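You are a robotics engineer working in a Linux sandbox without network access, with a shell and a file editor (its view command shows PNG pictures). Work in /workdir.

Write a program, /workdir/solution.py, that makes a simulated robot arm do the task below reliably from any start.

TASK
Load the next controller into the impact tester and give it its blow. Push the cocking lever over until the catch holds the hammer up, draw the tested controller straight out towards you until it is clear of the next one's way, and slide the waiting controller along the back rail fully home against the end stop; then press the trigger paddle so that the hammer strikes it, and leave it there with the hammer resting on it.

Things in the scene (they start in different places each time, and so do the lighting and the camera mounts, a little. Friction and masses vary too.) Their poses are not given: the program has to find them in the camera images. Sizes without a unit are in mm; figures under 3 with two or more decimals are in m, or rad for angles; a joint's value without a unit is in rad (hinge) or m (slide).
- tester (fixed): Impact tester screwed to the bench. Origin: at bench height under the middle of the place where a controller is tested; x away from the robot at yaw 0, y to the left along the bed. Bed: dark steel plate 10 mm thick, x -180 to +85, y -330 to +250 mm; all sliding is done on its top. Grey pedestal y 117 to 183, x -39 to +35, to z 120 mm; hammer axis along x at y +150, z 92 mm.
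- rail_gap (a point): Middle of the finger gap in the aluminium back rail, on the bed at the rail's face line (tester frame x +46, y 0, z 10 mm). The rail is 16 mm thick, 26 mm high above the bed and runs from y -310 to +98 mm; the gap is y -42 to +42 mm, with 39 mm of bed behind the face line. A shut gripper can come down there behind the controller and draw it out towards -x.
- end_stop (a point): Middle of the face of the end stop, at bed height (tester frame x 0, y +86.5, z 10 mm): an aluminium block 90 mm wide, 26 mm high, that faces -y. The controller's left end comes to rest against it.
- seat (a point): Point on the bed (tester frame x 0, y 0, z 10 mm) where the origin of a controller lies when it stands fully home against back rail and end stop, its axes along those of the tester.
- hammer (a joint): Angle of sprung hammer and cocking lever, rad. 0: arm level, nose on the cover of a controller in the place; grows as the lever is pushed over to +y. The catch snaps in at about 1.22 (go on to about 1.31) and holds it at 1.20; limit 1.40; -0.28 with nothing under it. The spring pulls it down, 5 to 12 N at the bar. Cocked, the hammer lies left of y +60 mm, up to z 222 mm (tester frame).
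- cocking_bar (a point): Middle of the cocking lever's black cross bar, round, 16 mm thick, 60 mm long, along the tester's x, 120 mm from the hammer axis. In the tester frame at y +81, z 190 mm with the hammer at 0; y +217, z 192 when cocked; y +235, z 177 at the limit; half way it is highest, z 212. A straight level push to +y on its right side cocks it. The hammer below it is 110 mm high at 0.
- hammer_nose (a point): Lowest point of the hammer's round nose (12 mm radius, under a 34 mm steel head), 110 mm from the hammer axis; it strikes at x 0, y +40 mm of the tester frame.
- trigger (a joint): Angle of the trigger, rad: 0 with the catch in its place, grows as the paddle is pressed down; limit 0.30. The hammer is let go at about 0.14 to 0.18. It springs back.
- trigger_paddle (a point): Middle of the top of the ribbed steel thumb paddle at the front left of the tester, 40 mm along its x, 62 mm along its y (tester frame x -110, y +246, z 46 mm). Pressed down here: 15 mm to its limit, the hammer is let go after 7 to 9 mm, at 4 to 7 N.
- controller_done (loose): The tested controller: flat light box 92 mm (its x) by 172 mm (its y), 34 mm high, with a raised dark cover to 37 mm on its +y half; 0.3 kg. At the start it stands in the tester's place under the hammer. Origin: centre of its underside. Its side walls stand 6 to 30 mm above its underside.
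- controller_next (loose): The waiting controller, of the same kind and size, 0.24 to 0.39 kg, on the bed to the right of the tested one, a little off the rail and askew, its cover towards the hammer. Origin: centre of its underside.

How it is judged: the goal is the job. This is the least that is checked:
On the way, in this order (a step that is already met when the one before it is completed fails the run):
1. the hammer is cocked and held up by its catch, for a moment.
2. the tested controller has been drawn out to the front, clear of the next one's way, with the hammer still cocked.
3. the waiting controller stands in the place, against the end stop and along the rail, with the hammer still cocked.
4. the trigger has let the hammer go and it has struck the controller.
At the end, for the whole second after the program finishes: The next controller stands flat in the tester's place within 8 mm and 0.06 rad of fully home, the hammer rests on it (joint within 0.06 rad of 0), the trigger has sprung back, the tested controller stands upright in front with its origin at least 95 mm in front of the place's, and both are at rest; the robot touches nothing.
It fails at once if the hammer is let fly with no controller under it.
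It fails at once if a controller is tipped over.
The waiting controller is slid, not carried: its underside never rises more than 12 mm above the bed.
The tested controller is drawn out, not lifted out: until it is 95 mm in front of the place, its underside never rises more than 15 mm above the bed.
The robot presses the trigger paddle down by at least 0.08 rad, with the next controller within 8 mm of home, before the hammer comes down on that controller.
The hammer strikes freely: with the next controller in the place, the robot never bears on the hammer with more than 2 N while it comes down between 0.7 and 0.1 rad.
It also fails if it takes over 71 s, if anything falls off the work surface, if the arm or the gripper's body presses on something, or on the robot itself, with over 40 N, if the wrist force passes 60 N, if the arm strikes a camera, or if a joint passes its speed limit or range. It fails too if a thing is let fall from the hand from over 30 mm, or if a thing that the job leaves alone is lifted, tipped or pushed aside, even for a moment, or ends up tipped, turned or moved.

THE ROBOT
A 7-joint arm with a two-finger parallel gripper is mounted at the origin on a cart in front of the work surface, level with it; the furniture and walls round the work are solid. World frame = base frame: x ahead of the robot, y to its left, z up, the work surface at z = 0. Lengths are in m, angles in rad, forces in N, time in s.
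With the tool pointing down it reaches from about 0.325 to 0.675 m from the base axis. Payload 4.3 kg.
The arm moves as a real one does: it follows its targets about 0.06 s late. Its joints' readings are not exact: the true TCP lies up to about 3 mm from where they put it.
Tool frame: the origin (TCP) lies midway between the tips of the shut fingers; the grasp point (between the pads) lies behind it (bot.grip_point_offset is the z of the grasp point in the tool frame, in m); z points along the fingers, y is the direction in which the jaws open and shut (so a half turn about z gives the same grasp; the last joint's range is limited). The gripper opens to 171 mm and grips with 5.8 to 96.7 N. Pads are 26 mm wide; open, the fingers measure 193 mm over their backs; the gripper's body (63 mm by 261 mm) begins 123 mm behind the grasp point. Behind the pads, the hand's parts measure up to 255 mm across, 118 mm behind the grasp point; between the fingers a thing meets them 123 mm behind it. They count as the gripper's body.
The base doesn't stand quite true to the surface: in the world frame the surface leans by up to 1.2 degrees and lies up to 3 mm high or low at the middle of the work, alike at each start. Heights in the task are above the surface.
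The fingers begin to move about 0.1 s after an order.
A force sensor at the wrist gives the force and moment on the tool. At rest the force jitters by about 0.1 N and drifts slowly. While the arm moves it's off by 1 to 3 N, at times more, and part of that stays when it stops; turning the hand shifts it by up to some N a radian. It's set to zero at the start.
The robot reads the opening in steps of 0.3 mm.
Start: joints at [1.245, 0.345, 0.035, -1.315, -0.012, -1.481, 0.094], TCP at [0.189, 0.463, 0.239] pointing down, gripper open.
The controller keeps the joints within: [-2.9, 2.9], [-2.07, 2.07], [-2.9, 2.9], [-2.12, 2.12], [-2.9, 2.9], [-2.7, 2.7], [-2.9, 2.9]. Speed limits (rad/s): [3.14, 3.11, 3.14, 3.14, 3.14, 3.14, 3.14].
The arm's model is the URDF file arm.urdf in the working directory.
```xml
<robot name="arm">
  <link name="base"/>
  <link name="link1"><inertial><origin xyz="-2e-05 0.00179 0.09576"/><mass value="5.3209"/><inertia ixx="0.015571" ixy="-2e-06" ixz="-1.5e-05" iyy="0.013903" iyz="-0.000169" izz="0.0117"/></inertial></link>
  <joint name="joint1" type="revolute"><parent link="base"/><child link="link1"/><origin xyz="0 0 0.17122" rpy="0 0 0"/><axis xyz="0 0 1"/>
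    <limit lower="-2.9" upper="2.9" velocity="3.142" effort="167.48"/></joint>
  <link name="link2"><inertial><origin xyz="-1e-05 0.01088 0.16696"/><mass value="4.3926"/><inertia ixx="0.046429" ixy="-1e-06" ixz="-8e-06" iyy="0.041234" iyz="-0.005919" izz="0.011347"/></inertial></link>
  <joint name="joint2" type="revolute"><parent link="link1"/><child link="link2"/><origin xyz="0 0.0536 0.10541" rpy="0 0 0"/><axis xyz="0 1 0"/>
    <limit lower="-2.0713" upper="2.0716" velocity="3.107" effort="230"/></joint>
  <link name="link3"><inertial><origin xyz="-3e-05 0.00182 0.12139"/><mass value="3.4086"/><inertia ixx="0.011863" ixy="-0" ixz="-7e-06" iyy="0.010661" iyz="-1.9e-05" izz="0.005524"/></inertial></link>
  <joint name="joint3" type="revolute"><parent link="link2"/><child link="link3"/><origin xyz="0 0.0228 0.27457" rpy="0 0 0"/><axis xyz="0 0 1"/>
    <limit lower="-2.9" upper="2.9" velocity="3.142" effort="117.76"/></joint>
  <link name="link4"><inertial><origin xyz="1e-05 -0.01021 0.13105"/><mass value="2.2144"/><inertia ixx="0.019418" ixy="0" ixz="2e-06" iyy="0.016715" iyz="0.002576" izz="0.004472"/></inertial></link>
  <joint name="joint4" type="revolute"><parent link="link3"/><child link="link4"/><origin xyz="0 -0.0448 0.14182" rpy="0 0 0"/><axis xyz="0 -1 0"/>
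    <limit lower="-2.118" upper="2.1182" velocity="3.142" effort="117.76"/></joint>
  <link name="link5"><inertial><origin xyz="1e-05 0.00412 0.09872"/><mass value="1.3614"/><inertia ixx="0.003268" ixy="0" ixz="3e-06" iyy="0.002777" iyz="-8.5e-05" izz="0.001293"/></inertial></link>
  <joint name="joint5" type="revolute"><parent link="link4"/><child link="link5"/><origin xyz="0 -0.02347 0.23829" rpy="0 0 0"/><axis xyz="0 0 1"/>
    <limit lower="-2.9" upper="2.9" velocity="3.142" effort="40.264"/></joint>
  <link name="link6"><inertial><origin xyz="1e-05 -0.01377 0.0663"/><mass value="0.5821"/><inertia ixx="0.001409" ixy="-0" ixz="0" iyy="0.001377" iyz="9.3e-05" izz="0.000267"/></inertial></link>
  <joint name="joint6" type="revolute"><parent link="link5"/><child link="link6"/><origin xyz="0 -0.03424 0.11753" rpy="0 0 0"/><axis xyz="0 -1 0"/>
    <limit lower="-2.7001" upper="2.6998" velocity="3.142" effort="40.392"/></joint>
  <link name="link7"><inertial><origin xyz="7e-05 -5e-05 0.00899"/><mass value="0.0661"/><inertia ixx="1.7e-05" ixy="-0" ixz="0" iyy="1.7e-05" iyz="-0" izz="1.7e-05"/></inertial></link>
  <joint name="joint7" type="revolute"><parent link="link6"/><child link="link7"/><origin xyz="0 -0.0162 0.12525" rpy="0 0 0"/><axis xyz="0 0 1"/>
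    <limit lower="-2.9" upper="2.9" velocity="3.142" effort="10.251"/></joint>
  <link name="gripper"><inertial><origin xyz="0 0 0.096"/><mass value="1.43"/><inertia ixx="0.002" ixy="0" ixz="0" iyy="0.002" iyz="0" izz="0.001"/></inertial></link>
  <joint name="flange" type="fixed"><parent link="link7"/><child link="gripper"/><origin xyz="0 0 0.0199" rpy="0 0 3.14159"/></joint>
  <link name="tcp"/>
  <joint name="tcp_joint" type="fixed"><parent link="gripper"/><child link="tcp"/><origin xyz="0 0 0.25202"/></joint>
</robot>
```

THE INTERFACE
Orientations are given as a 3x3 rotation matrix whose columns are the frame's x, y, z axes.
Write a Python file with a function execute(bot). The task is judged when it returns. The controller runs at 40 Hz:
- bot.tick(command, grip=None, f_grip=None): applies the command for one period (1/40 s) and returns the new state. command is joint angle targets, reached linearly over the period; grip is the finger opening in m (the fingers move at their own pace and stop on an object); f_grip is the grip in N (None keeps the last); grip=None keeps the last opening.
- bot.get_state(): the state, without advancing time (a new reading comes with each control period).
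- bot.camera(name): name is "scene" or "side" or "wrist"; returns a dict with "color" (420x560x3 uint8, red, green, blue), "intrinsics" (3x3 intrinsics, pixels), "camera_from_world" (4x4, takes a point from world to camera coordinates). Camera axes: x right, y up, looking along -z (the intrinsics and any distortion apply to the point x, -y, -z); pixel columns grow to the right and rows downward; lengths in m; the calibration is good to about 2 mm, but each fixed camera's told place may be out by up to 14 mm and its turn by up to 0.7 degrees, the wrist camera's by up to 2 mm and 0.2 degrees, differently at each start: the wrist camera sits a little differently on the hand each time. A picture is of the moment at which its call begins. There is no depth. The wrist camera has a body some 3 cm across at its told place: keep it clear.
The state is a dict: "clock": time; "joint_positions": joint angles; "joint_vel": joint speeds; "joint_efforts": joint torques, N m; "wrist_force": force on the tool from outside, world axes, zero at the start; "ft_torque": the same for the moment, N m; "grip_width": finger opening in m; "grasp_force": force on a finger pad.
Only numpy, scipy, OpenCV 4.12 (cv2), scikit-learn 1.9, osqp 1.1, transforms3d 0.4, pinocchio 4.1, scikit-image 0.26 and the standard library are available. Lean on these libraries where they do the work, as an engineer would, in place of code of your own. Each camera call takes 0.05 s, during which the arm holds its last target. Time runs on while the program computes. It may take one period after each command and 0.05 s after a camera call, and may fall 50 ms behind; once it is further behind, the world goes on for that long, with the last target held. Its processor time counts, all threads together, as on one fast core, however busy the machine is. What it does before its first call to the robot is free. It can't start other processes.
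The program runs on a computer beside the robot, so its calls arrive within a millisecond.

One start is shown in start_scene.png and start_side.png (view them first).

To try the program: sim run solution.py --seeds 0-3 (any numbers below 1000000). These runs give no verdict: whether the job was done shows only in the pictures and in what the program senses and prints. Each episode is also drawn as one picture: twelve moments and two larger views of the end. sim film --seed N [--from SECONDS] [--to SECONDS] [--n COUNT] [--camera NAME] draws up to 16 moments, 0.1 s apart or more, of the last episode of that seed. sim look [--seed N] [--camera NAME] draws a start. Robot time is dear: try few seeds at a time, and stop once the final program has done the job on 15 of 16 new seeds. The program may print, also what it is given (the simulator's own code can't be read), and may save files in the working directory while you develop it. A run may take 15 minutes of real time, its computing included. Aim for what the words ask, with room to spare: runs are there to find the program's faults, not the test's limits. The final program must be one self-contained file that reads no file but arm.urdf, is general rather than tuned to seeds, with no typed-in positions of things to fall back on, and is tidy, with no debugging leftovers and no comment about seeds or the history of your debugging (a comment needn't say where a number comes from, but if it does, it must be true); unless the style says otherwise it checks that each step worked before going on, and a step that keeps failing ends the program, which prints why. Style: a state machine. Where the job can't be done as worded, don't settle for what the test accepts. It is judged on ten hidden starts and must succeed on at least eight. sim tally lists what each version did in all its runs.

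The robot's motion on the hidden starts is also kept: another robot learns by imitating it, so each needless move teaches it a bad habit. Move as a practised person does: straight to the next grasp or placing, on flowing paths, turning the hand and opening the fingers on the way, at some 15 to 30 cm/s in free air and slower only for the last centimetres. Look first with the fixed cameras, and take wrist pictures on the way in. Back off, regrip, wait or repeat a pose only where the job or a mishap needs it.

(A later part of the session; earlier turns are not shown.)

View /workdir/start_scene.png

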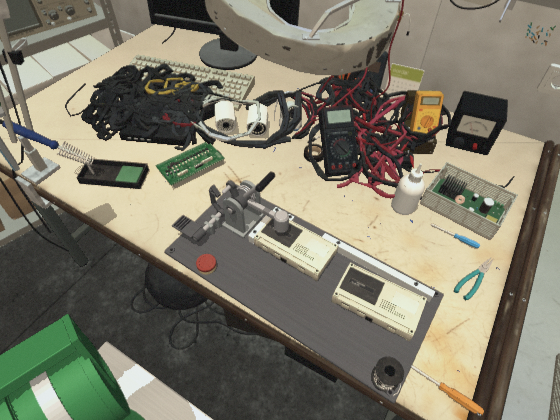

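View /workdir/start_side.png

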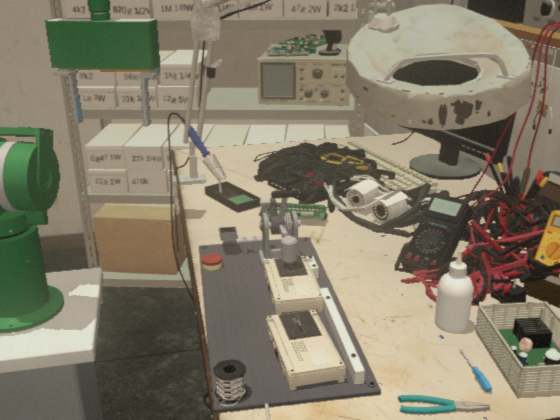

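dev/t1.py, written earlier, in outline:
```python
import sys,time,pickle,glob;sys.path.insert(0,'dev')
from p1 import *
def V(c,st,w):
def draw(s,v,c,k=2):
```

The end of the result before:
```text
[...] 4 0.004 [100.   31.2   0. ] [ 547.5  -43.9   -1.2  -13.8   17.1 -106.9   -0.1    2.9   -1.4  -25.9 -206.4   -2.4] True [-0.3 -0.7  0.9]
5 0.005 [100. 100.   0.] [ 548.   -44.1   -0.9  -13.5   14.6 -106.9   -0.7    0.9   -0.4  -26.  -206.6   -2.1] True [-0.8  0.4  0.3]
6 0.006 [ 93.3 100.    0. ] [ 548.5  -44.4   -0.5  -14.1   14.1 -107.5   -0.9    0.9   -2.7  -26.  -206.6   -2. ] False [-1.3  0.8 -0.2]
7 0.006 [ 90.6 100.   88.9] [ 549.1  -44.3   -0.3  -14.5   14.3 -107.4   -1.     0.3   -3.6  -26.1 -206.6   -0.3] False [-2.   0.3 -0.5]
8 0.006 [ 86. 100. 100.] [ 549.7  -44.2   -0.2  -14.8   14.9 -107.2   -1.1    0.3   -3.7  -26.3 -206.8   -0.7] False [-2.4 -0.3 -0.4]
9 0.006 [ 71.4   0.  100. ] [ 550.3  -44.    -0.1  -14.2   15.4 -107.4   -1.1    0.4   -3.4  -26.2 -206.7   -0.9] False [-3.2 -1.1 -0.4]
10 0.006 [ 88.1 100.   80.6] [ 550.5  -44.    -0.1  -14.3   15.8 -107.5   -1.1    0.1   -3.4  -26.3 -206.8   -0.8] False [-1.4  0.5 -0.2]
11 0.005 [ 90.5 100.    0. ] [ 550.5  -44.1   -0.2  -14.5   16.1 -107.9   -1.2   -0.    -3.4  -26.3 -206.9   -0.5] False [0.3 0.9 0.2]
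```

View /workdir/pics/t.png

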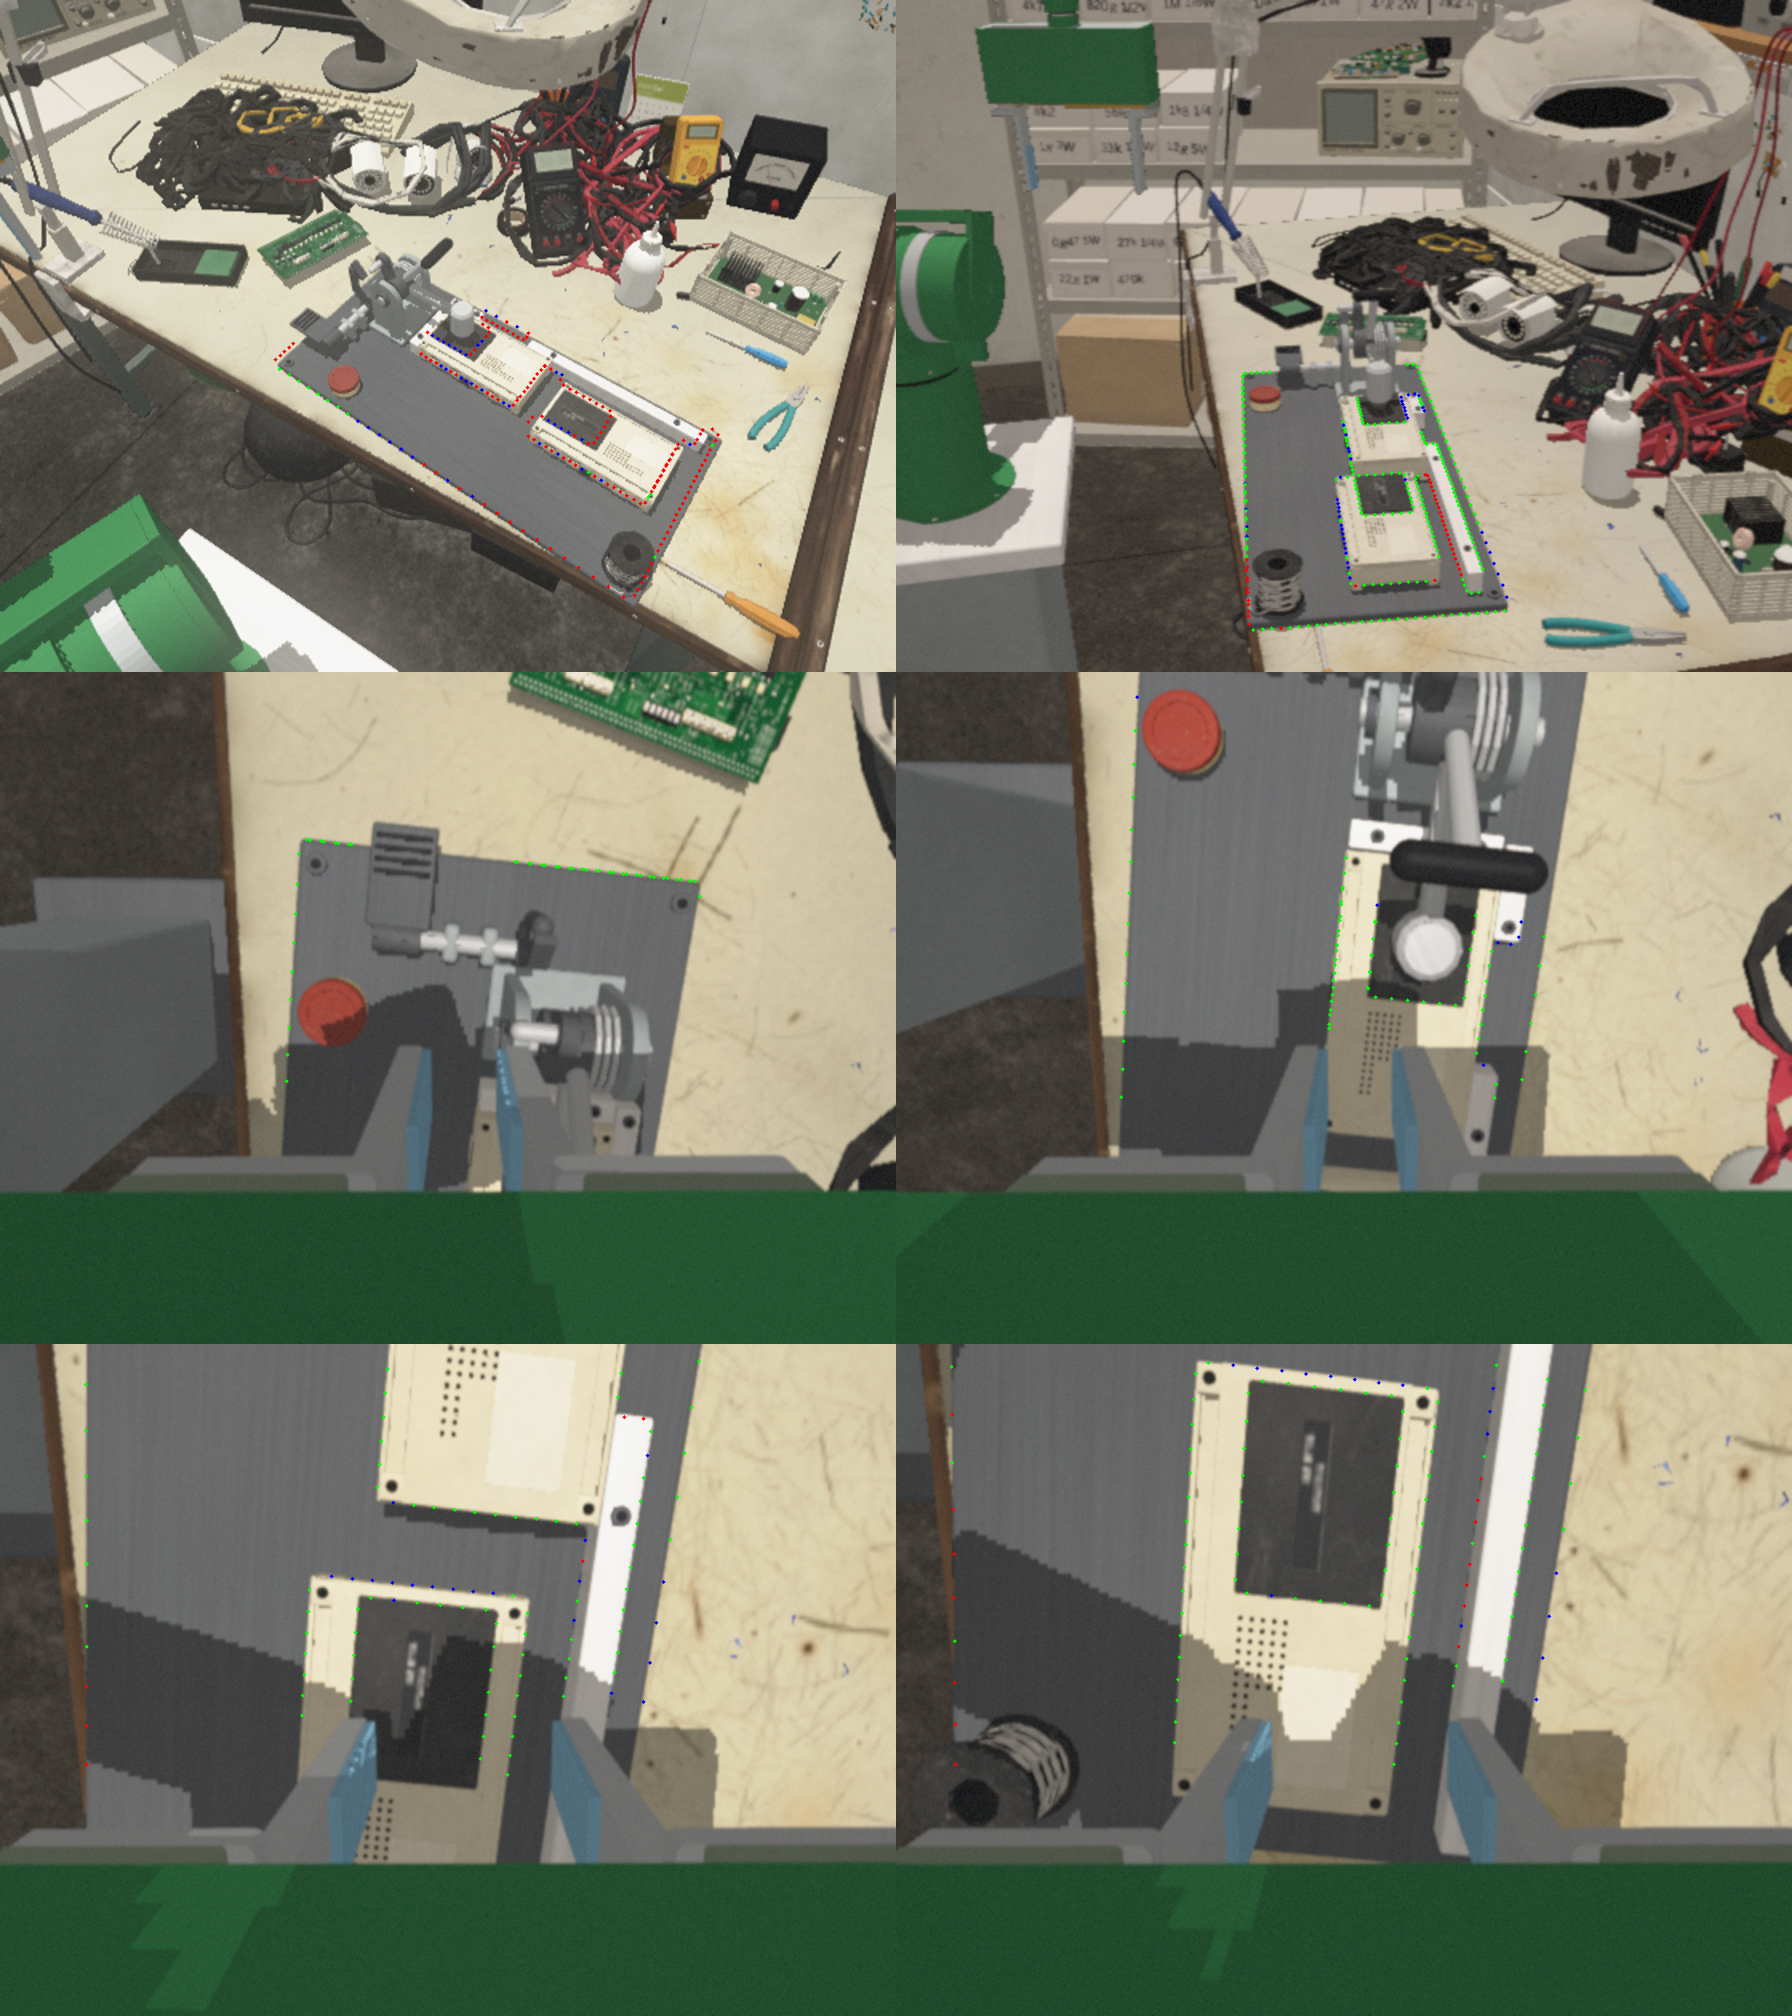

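```bash
cd /workdir; cat > dev/t2.py <<'E'
from t1 import *
D=[pickle.load(open(f,'rb')) for f in sorted(glob.glob('data/cap_*.pkl'))]
ims=[]
for i,d in enumerate(D):
    s=Scene();v=V(d['scene'],d['state'],0);s.find_tester(v);s.find_controller(v,WAITING,((-.1,.04),(-.3,-.16)));m0=s.mean.copy()
    su=s.update(v);print(i,su*100,m0[[0,1,5]]*1e3,s.mean*1e3)
    if i in(1,2,5,7):ims.append(draw(s,v,d['scene'],3)[480:1230,400:1400])
cv2.imwrite('pics/t.png',np.vstack([np.hstack(ims[:2]),np.hstack(ims[2:])]))
E
python dev/t2.py
```

View /workdir/pics/t.png

```text
0 [92.8 96.2 95.4] [552.4  27.9 100. ] [ 557.3   28.7   -0.1   -5.4    5.    92.9   -1.6    1.1   -2.3  -25.5 -227.5  161.9]
1 [56.4 79.6 97.5] [551.9 -42.1 -75. ] [ 548.2  -45.7    0.5   -7.9    6.9  -88.8   -3.1    2.2  -12.7  -31.4 -206.7  -16.5]
2 [56.1 64.8 93.8] [538.5 -30.7 -50. ] [ 539.2  -28.1    0.2   -3.9   -2.3  -50.3   -6.3    3.1  -16.4  -46.5 -211.5   15.3]
3 [97.4 92.5 88.3] [536.1 -44.7  25. ] [ 542.4  -39.9   -0.2   -9.3    6.    22.8   -0.8    2.     2.7  -18.1 -224.8  165.8]
4 [74.2 70.4 93.7] [553.7 -26.5 -50. ] [ 560.7  -23.7   -0.1   -5.5   10.7  -41.4    1.6    4.1   23.3  -33.5 -226.8   24.8]
5 [59.6 38.9 92.1] [559.7 -10.9 -25. ] [ 552.4  -11.7    0.5  -13.1   -6.   -47.6   -3.1   -0.1   24.2  -28.8 -217.1  117. ]
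6 [96.7 79.2 94.3] [560.6 -24.1  25. ] [ 554.5  -25.9    0.5   -9.4    3.6  -14.4   -0.2    2.    10.6  -21.9 -225.3  255.3]
7 [94.4 59.3 80. ] [541.2  24.2 -50. ] [ 548.4   24.8   -0.2   -6.     9.   -58.5   -0.2    7.1    6.7  -12.7 -216.1  153.6]
8 [98.9 92.5 82.6] [554.   21.5  50. ] [ 559.1   26.1   -0.    -8.5   -0.5   60.8   -0.2    3.     3.9  -34.6 -216.   138.2]
9 [97.9 96.2 94.9] [546.7 -34.   50. ] [ 550.5  -33.1    0.3   -5.5    2.4   57.6   -1.1    1.2   -2.5  -41.7 -218.5   19.1]
10 [97.4 94.4 93.2] [561.9 -42.9 -75. ] [ 564.9  -42.1    0.4   -4.5    7.1  -73.7   -0.3    1.4   -0.3  -28.1 -205.7  104.4]
11 [75.  83.3 95.7] [529.4 -25.1 -25. ] [ 532.9  -21.8   -0.1   -9.    10.1  -82.6   -2.     2.    -3.7  -14.7 -212.7  146.4]
```

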